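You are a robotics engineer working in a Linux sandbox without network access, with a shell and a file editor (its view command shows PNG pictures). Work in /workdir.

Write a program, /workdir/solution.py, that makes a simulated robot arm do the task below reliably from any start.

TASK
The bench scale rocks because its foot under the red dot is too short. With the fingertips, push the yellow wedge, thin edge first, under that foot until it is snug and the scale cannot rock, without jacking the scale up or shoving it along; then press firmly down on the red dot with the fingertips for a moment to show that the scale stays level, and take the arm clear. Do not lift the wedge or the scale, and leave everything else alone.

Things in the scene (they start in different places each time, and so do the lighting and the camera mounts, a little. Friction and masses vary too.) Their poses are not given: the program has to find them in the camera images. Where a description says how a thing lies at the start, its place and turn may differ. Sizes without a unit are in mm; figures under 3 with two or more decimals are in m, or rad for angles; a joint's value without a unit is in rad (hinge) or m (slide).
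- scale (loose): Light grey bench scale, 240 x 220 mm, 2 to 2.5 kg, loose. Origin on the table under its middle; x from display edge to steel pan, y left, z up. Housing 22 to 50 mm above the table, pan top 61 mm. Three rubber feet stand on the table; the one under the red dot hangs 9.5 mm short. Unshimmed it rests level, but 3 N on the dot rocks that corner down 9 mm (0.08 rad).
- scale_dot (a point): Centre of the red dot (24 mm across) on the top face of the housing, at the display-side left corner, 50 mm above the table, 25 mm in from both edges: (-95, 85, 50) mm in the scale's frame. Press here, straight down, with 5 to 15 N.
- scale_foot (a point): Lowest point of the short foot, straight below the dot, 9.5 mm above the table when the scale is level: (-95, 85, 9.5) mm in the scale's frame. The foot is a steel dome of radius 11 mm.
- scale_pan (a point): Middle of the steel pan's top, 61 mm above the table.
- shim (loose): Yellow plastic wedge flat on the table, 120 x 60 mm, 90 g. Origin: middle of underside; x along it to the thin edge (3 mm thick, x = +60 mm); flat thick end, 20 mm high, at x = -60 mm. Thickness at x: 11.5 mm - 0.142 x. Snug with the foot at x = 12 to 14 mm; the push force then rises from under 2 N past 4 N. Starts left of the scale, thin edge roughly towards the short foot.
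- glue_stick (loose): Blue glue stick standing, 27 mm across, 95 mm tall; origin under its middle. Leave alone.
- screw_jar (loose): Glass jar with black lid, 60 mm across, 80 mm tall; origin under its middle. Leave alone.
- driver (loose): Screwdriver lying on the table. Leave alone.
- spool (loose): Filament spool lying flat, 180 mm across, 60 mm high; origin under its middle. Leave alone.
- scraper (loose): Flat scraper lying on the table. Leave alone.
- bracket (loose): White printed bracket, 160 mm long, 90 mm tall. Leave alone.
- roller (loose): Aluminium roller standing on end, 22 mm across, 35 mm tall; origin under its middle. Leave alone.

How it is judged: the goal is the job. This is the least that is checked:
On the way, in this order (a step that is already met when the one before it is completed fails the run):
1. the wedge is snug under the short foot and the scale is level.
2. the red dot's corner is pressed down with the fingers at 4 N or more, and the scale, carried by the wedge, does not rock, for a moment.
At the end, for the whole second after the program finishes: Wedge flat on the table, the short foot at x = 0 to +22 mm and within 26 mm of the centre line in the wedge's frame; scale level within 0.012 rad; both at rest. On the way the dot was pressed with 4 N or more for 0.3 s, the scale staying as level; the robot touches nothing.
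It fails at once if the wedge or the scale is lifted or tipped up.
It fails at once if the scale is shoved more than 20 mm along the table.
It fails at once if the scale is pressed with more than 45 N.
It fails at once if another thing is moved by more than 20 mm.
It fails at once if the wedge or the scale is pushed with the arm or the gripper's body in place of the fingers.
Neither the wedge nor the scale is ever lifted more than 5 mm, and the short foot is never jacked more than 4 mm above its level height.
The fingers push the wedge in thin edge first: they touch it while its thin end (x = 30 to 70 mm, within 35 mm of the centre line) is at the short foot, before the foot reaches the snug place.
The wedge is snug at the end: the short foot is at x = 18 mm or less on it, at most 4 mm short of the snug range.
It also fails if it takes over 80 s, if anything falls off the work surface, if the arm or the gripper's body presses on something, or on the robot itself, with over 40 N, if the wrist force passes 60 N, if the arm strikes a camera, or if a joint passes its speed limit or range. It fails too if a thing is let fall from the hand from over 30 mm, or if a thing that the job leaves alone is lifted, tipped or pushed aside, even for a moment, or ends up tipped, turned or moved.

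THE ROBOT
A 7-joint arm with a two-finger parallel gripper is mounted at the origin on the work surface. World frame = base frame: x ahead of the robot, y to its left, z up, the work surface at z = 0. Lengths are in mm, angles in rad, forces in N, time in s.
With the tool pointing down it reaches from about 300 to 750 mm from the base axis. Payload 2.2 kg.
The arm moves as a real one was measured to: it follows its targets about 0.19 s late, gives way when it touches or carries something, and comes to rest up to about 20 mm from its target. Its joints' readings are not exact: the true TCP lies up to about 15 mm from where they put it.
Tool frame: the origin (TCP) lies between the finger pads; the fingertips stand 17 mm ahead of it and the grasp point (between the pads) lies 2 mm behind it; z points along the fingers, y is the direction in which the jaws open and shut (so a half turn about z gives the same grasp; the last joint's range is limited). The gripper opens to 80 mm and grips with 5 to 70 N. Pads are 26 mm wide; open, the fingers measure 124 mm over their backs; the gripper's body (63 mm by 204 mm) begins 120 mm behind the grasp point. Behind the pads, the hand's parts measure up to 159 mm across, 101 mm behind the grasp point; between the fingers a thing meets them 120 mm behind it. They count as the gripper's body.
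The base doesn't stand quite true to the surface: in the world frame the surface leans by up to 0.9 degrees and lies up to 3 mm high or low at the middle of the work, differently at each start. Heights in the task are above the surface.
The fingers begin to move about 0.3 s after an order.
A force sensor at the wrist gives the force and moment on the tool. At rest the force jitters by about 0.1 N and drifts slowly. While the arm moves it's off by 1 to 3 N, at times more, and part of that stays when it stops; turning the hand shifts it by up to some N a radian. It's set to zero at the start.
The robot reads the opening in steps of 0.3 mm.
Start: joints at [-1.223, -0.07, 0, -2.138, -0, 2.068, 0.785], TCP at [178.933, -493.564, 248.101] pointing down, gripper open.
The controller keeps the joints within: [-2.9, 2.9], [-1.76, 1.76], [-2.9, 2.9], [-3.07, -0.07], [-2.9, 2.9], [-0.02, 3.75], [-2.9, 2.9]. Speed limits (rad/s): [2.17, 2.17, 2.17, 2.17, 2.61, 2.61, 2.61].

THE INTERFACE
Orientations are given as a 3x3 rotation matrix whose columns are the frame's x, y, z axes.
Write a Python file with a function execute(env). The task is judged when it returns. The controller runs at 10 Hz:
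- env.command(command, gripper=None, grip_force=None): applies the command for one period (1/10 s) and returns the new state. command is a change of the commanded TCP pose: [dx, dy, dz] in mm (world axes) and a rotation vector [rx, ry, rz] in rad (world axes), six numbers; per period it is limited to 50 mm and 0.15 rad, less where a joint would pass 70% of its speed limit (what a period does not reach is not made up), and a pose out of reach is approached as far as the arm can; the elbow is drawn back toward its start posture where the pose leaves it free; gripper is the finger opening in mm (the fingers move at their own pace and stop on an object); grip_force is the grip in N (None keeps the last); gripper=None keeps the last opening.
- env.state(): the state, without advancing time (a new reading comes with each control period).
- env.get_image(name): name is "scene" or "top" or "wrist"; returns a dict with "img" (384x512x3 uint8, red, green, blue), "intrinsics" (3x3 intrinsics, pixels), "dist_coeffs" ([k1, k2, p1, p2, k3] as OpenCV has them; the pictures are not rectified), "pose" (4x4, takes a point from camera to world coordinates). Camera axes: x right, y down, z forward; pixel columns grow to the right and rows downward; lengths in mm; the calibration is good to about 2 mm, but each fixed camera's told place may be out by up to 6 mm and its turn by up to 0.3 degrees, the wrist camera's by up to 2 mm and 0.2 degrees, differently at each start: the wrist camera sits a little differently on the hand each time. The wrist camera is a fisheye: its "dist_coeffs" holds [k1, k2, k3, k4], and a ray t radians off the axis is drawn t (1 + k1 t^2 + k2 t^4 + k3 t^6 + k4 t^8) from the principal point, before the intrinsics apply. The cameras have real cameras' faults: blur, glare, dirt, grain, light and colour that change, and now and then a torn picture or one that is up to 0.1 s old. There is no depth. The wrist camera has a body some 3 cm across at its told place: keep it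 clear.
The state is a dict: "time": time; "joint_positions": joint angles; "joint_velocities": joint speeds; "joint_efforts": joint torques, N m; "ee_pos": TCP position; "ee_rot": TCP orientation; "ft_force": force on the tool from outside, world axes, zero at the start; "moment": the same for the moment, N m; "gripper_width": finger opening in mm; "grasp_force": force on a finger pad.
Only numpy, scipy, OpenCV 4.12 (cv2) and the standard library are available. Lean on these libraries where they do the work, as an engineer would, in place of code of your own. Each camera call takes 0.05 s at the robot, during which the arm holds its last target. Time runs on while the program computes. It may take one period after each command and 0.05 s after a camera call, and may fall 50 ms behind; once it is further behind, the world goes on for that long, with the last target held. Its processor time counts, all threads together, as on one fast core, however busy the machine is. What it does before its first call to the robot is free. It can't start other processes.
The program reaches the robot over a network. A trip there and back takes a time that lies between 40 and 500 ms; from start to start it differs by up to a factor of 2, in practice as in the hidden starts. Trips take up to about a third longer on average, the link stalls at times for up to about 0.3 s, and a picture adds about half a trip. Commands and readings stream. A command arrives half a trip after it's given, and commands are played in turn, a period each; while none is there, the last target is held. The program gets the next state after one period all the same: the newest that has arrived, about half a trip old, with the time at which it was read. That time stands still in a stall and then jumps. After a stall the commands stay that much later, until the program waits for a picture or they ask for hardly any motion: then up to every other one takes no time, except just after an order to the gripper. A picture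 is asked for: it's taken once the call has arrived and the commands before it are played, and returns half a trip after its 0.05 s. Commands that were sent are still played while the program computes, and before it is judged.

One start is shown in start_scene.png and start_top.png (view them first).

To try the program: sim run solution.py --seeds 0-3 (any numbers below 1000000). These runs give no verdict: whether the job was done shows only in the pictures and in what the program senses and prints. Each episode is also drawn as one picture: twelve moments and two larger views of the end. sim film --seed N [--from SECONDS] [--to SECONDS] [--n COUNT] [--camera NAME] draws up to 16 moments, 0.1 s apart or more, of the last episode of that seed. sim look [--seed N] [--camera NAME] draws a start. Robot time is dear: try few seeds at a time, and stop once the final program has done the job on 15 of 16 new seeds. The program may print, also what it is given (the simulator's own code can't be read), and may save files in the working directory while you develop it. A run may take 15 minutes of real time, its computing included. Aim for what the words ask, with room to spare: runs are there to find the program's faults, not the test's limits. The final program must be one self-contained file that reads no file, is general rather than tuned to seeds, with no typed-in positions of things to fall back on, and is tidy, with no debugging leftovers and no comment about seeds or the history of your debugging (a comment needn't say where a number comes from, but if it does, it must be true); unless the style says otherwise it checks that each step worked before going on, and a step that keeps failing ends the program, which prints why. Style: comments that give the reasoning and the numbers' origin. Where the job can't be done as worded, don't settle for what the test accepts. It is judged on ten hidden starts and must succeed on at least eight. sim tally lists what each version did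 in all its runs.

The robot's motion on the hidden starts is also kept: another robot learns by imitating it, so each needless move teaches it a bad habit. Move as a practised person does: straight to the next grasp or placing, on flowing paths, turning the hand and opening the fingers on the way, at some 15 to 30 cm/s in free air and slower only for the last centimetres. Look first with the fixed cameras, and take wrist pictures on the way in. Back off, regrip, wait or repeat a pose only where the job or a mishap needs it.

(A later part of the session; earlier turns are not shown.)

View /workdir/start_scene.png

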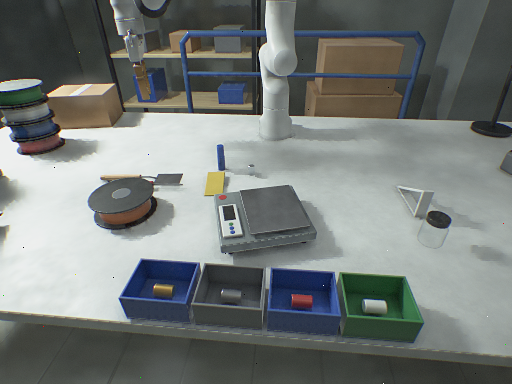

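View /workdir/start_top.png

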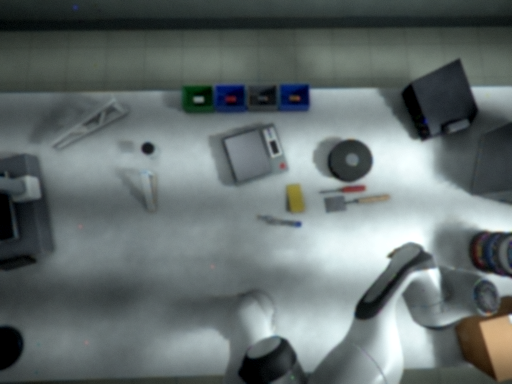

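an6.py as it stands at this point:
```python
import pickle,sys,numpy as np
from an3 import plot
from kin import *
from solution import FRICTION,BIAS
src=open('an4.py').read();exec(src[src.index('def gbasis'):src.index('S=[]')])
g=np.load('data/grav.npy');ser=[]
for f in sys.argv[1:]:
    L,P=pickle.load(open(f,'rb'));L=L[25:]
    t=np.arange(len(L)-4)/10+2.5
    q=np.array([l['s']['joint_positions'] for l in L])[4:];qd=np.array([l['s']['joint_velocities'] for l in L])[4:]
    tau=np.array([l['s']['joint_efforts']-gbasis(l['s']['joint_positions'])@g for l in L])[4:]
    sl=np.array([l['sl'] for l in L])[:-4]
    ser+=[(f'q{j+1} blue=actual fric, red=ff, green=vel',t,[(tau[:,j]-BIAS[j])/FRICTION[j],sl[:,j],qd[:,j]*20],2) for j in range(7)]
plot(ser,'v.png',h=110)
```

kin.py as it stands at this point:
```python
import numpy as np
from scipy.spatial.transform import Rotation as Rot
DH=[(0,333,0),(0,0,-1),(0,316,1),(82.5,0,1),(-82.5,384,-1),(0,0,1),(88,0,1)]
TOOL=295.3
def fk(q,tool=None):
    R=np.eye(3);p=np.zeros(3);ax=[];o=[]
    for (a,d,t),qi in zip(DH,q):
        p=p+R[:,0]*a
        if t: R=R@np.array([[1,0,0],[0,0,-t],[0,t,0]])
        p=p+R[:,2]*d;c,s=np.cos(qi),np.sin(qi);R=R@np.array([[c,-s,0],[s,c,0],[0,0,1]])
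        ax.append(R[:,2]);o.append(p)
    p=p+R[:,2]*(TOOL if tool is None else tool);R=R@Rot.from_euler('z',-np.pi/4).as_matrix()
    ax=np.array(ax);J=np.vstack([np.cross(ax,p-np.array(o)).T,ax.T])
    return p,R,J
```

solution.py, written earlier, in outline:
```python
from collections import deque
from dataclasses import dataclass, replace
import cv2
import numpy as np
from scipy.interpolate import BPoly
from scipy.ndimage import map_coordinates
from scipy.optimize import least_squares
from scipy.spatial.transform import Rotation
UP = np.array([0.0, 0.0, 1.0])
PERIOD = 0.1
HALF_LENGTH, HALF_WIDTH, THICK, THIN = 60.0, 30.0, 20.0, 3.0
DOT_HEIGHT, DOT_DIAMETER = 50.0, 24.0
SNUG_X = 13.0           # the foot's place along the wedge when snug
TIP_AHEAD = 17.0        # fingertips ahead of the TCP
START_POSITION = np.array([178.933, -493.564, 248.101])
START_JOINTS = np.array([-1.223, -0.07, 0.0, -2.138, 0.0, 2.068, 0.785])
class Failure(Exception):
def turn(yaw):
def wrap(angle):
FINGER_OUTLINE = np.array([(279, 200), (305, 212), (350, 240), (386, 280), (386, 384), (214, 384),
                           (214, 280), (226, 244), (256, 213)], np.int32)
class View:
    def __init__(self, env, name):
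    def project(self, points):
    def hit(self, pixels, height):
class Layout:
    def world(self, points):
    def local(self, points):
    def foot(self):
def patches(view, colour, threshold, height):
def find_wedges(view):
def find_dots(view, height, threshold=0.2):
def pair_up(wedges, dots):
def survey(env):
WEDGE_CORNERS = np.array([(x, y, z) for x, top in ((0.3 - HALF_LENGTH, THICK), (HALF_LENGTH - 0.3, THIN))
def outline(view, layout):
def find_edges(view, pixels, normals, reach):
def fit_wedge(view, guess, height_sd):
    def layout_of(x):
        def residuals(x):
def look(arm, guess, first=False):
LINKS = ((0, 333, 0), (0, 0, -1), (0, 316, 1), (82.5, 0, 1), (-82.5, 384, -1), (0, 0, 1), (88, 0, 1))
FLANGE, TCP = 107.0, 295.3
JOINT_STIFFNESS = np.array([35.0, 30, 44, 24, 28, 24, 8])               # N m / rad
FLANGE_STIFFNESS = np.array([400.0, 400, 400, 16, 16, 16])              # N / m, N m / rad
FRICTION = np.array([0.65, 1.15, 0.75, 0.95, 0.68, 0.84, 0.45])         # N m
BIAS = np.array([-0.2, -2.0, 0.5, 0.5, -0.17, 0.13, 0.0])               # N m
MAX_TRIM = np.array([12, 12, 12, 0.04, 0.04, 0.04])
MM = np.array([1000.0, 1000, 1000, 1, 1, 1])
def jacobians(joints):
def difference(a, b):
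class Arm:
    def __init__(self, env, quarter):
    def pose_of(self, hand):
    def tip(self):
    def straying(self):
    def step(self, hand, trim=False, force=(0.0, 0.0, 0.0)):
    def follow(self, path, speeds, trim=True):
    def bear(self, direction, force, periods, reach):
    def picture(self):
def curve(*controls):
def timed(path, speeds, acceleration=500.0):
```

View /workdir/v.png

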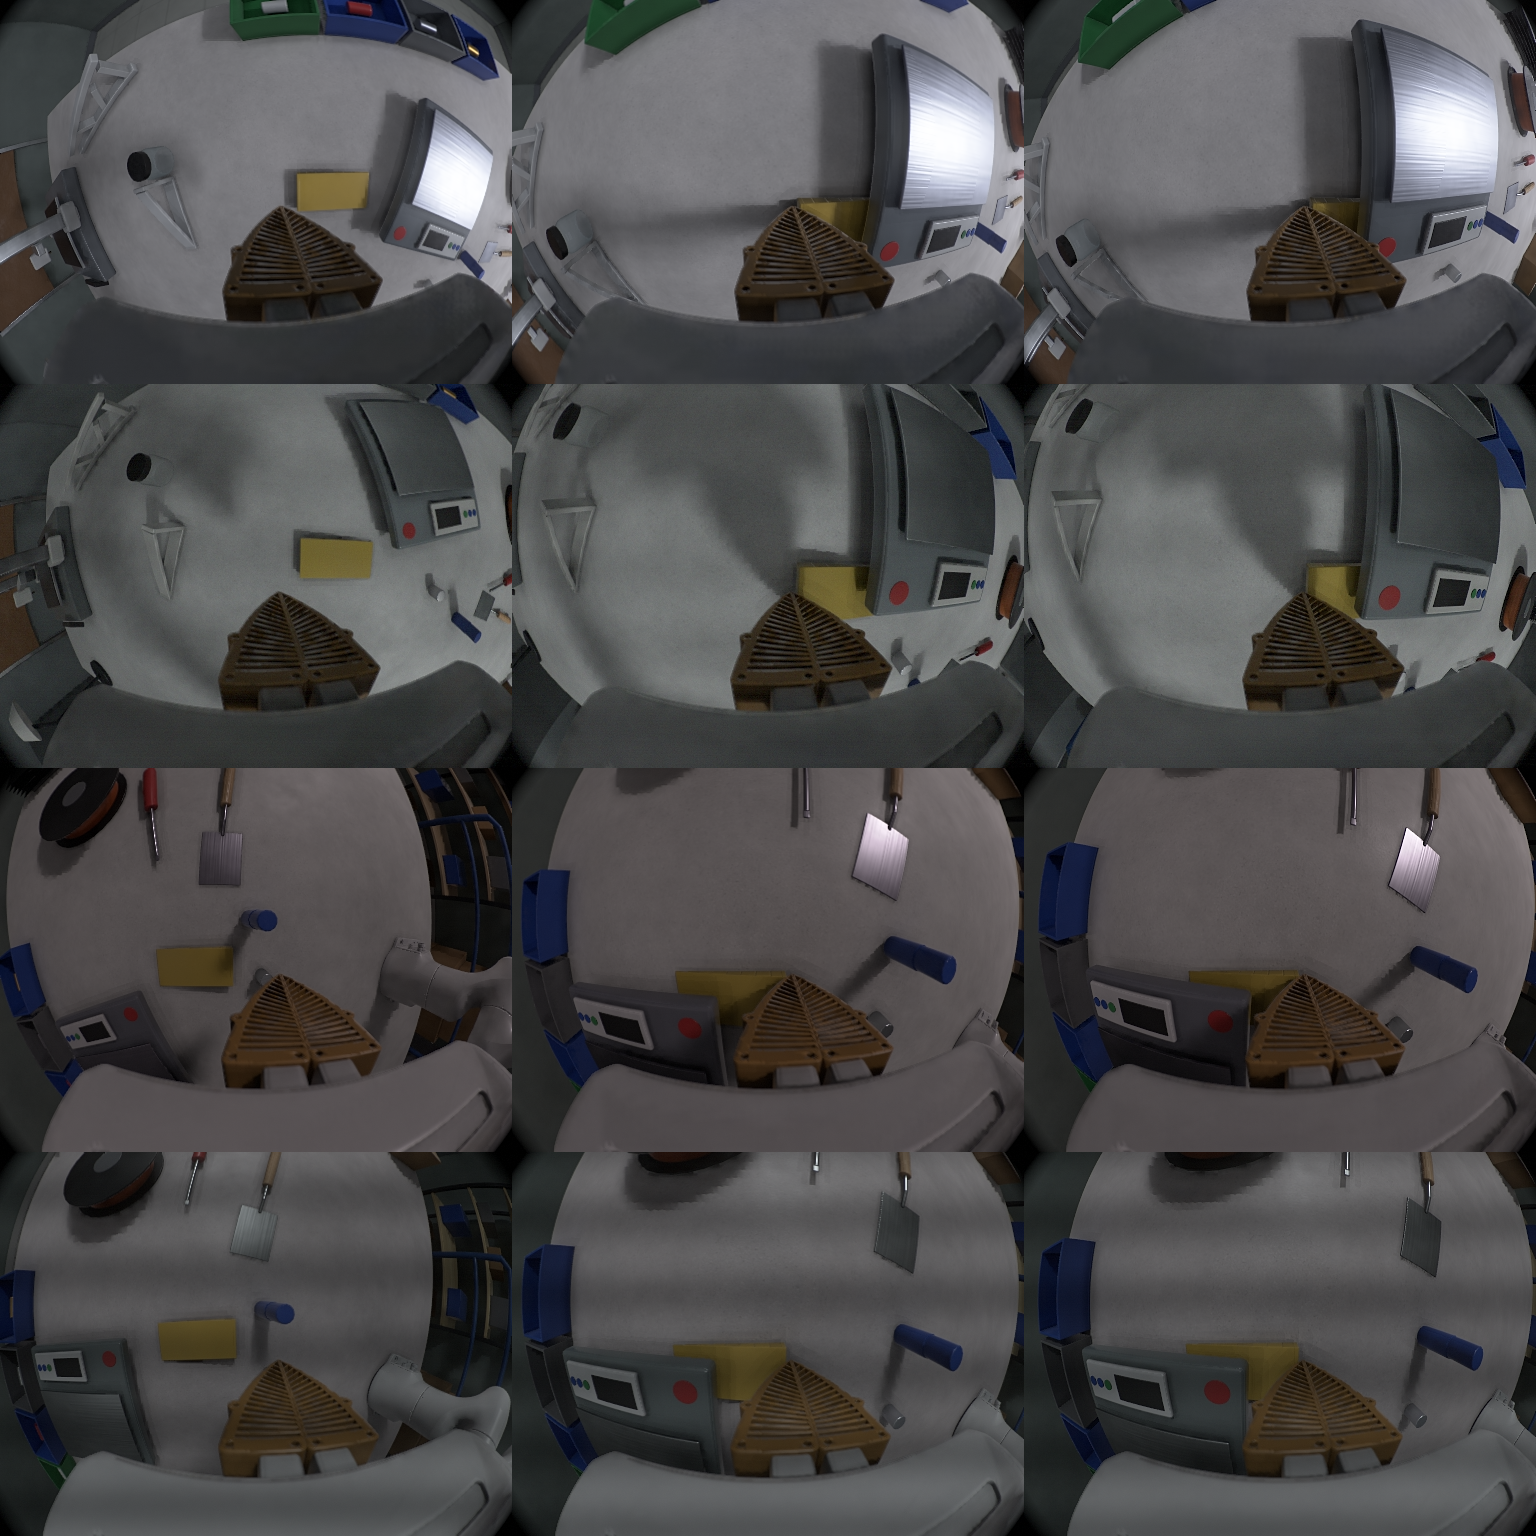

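```bash
cd /workdir; python3 an6.py data/r39317.pkl data/r14888.pkl; python3 - <<'E'
import pickle,numpy as np
np.set_printoptions(precision=2,suppress=True,linewidth=200,floatmode='fixed')
L,P=pickle.load(open('/workdir/data/r39317.pkl','rb'))
for i in range(42,66):print(i,np.degrees(L[i]['s']['joint_positions']),L[i]['sl'])
E
```

View /workdir/v.png

```text
42 [  -2.40    1.65   16.41 -139.77   21.68  143.09   39.10] [ 1.00  1.00 -1.00 -1.00  1.00  1.00 -1.00]
43 [  -1.85    4.20   16.04 -140.05   22.54  145.67   37.84] [ 1.00  1.00 -1.00 -1.00  1.00  1.00 -1.00]
44 [  -1.37    6.68   15.77 -140.11   23.63  147.84   36.56] [ 1.00  1.00 -1.00 -1.00  1.00  1.00 -1.00]
45 [  -0.95    8.69   15.51 -140.11   24.37  149.52   35.64] [ 1.00  1.00 -1.00 -1.00  1.00  1.00 -1.00]
46 [  -0.59   10.14   15.24 -140.11   24.82  150.72   35.06] [ 1.00  1.00 -1.00 -1.00  1.00  1.00 -1.00]
47 [  -0.27   11.10   14.97 -140.11   25.10  151.53   34.70] [ 1.00  0.20 -1.00 -1.00  0.20  0.20 -1.00]
48 [   0.01   11.74   14.69 -140.11   25.25  152.09   34.48] [ 1.00 -0.60 -1.00 -0.20 -0.60 -0.60 -0.20]
49 [   0.22   12.15   14.37 -140.11   25.32  152.41   34.25] [ 1.00 -1.00 -1.00  0.60 -1.00 -1.00  0.60]
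50 [   0.42   12.25   13.83 -140.11   25.30  152.41   33.97] [ 1.00 -1.00 -1.00  1.00 -1.00 -1.00  1.00]
51 [   0.82   12.25   12.96 -139.99   24.13  152.35   33.95] [ 1.00 -1.00 -1.00  1.00 -1.00 -1.00  1.00]
52 [   1.36   12.25   11.87 -139.53   22.03  151.58   34.13] [ 1.00 -1.00 -1.00  1.00 -1.00 -1.00  1.00]
53 [   1.88   12.25   10.86 -138.87   19.78  150.65   34.74] [ 1.00 -1.00 -1.00  1.00 -1.00 -1.00  1.00]
54 [   2.33   12.25   10.00 -138.32   17.68  150.01   35.20] [ 1.00 -0.46 -1.00  1.00 -1.00 -1.00  1.00]
55 [   2.71   12.25    9.22 -137.96   15.70  149.59   35.45] [ 1.00  0.34 -1.00  1.00 -1.00 -1.00  1.00]
56 [   3.07   12.25    8.48 -137.74   13.72  149.31   35.63] [ 1.00  1.00 -1.00  1.00 -1.00 -1.00  1.00]
57 [   3.41   12.25    7.74 -137.60   11.76  149.14   35.78] [ 1.00  1.00 -1.00  1.00 -1.00 -1.00  1.00]
58 [   3.76   12.28    7.02 -137.47    9.84  149.06   35.89] [ 1.00  1.00 -1.00  1.00 -1.00 -1.00  1.00]
59 [   4.11   12.48    6.33 -137.26    7.98  149.06   35.97] [ 1.00  1.00 -1.00  1.00 -1.00 -1.00  1.00]
60 [   4.45   12.83    5.65 -136.99    6.21  149.06   36.01] [ 1.00  1.00 -1.00  1.00 -1.00 -0.97  1.00]
61 [   4.78   13.15    4.99 -136.75    4.50  149.06   36.05] [ 1.00  1.00 -1.00  1.00 -1.00 -0.48  0.87]
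62 [   5.08   13.37    4.38 -136.58    3.00  149.06   36.08] [ 1.00  1.00 -1.00  1.00 -1.00  0.10  0.51]
63 [   5.36   13.51    3.85 -136.47    1.74  149.06   36.10] [ 1.00  1.00 -1.00  1.00 -1.00  0.36 -0.10]
64 [   5.92   13.66    2.76 -136.39   -0.98  149.39   36.12] [ 0.20  1.00 -1.00  1.00 -0.31 -0.44 -0.90]
65 [   5.93   13.68    2.77 -136.39   -1.01  149.41   36.11] [-0.60  1.00 -1.00  1.00  0.33 -1.00 -1.00]
```

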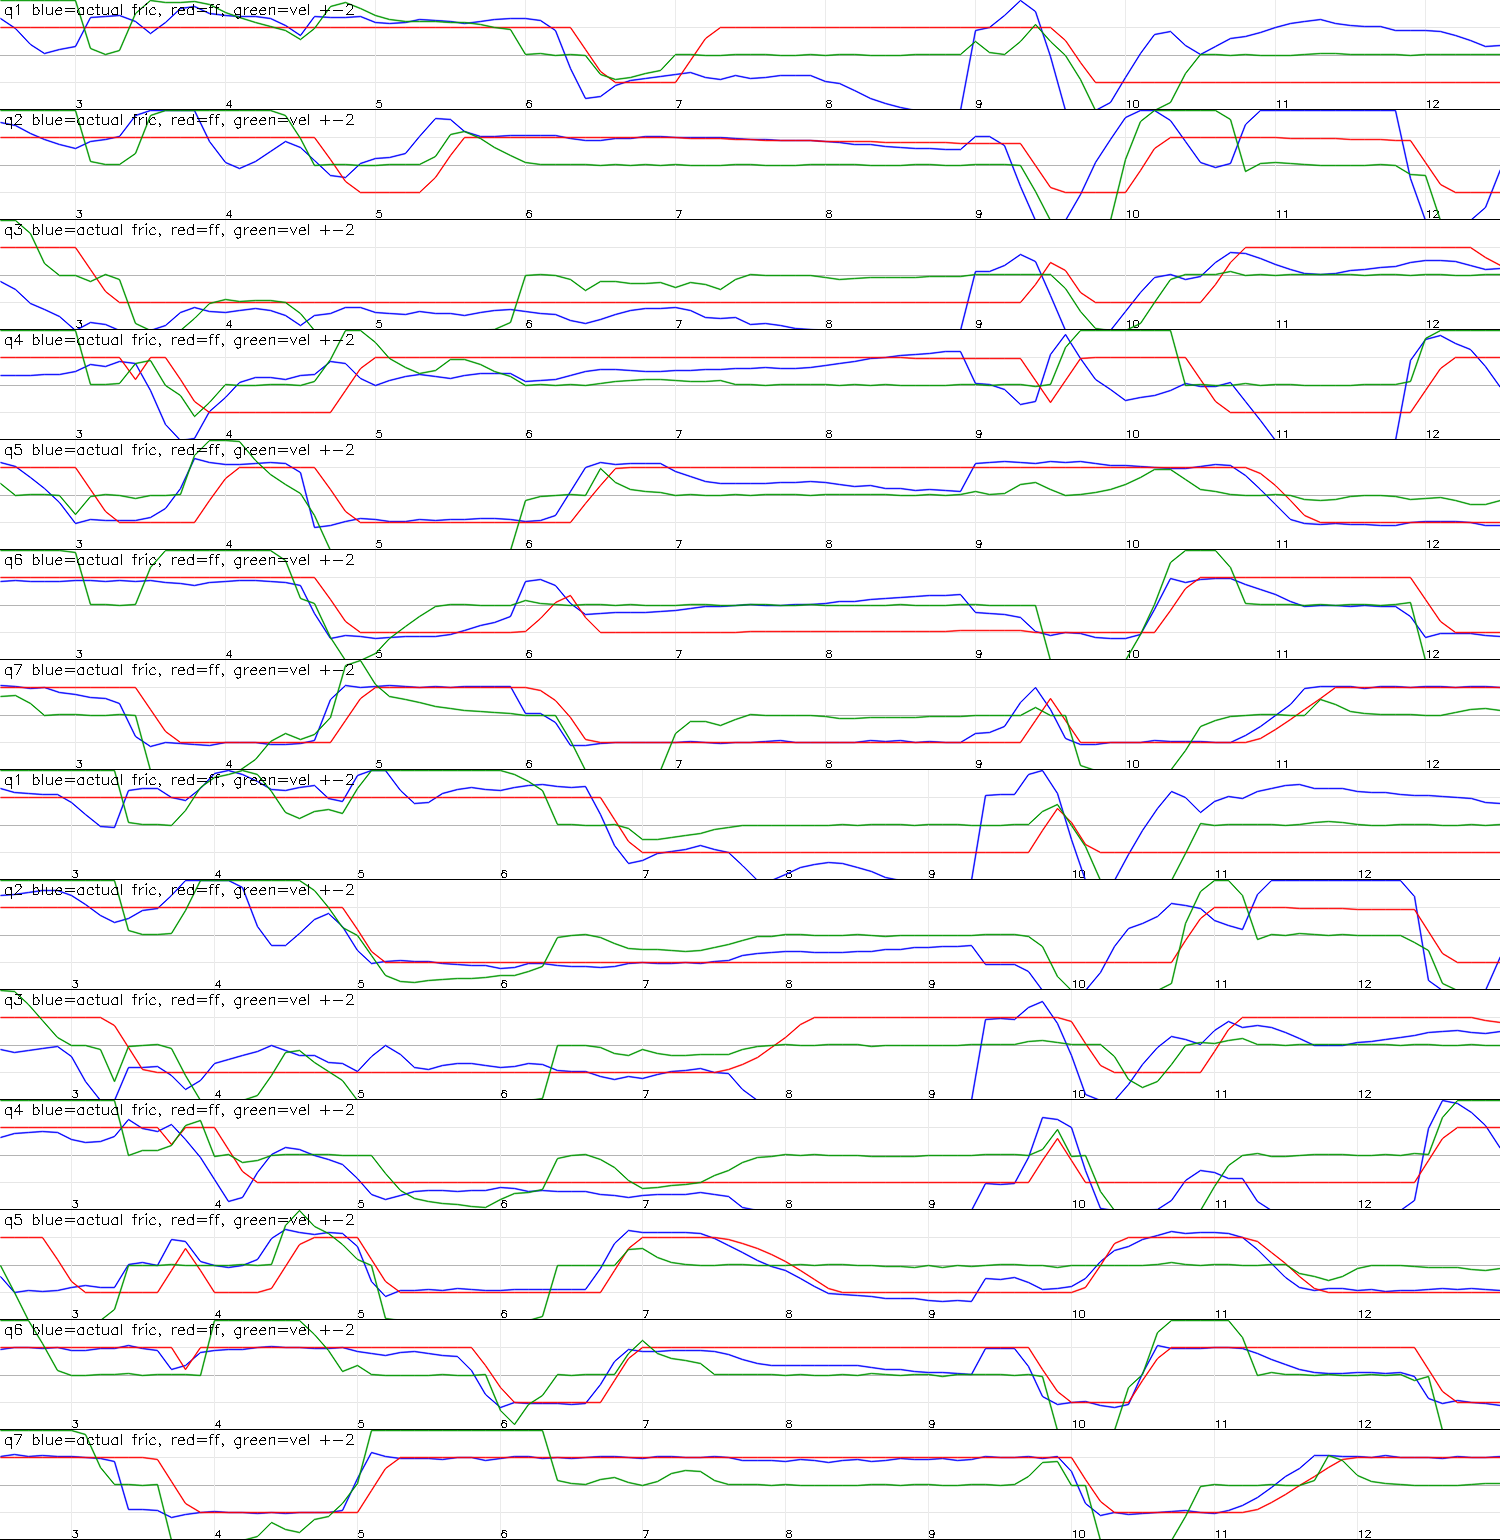

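```bash
cd /workdir; cat > an7.py <<'E'
import pickle,glob,numpy as np
from kin import *
from solution import START_JOINTS as Q0
np.set_printoptions(precision=2,suppress=True,linewidth=200,floatmode='fixed')
W=np.array([1e3]*3+[1]*3)
def run(L,g,mask):
    q=Q0.copy();Q=[]
    for l in L:
        h=l['hand'];R=Rot.from_euler('ZY',h[3:])*Rot.from_euler('ZX',[l['quarter'],np.pi]);p=h[:3]-R.apply([0,0,17])
        pp,RR,J=fk(q);J=J/W[:,None];n=np.linalg.svd(J)[2][-1]
        q=q+np.linalg.pinv(J)@(np.r_[p-pp,(R*Rot.from_matrix(RR).inv()).as_rotvec()]/W)+g*n*(n*(Q0-q)*mask).sum();Q.append(q)
    return np.array(Q)
D=[pickle.load(open(f,'rb')) for f in sorted(glob.glob('data/r*.pkl'))]
for mask in ([0,1,1,1,1,1,0],[0,0,1,0,0,0,0],[0,0,1,0,1,0,0]):
  for g in (.03,.04,.05,.06,.08):
    E=[]
    for L,P in D:
        Q=run(L,g,np.array(mask));E+=[Q[p[3]-1]-p[2]['joint_positions'] for p in P[2:]]
    print(mask,g,np.degrees(np.sqrt(np.mean(np.square(E),0))))
E
python3 an7.py
```

```text
[0, 1, 1, 1, 1, 1, 0] 0.03 [7.45 0.85 7.41 0.53 4.37 0.51 3.07]
[0, 1, 1, 1, 1, 1, 0] 0.04 [4.53 0.62 4.49 0.52 2.60 0.42 1.89]
[0, 1, 1, 1, 1, 1, 0] 0.05 [2.26 0.50 2.22 0.52 1.32 0.37 1.06]
[0, 1, 1, 1, 1, 1, 0] 0.06 [0.59 0.44 0.59 0.52 0.61 0.35 0.61]
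[0, 1, 1, 1, 1, 1, 0] 0.08 [2.42 0.43 2.52 0.53 1.36 0.36 0.96]
[0, 0, 1, 0, 0, 0, 0] 0.03 [10.25  1.20 10.34  0.56  6.53  0.71  4.44]
[0, 0, 1, 0, 0, 0, 0] 0.04 [7.40 0.90 7.51 0.54 4.71 0.57 3.21]
[0, 0, 1, 0, 0, 0, 0] 0.05 [5.12 0.71 5.24 0.54 3.29 0.48 2.25]
[0, 0, 1, 0, 0, 0, 0] 0.06 [3.36 0.58 3.50 0.53 2.21 0.43 1.53]
[0, 0, 1, 0, 0, 0, 0] 0.08 [2.03 0.47 2.16 0.53 1.19 0.38 0.86]
[0, 0, 1, 0, 1, 0, 0] 0.03 [8.04 0.91 8.02 0.53 4.82 0.54 3.37]
[0, 0, 1, 0, 1, 0, 0] 0.04 [5.12 0.66 5.09 0.52 3.03 0.44 2.17]
[0, 0, 1, 0, 1, 0, 0] 0.05 [2.83 0.52 2.78 0.52 1.73 0.38 1.32]
[0, 0, 1, 0, 1, 0, 0] 0.06 [1.09 0.45 1.04 0.52 0.91 0.36 0.79]
[0, 0, 1, 0, 1, 0, 0] 0.08 [2.07 0.42 2.14 0.53 1.24 0.36 0.89]
```

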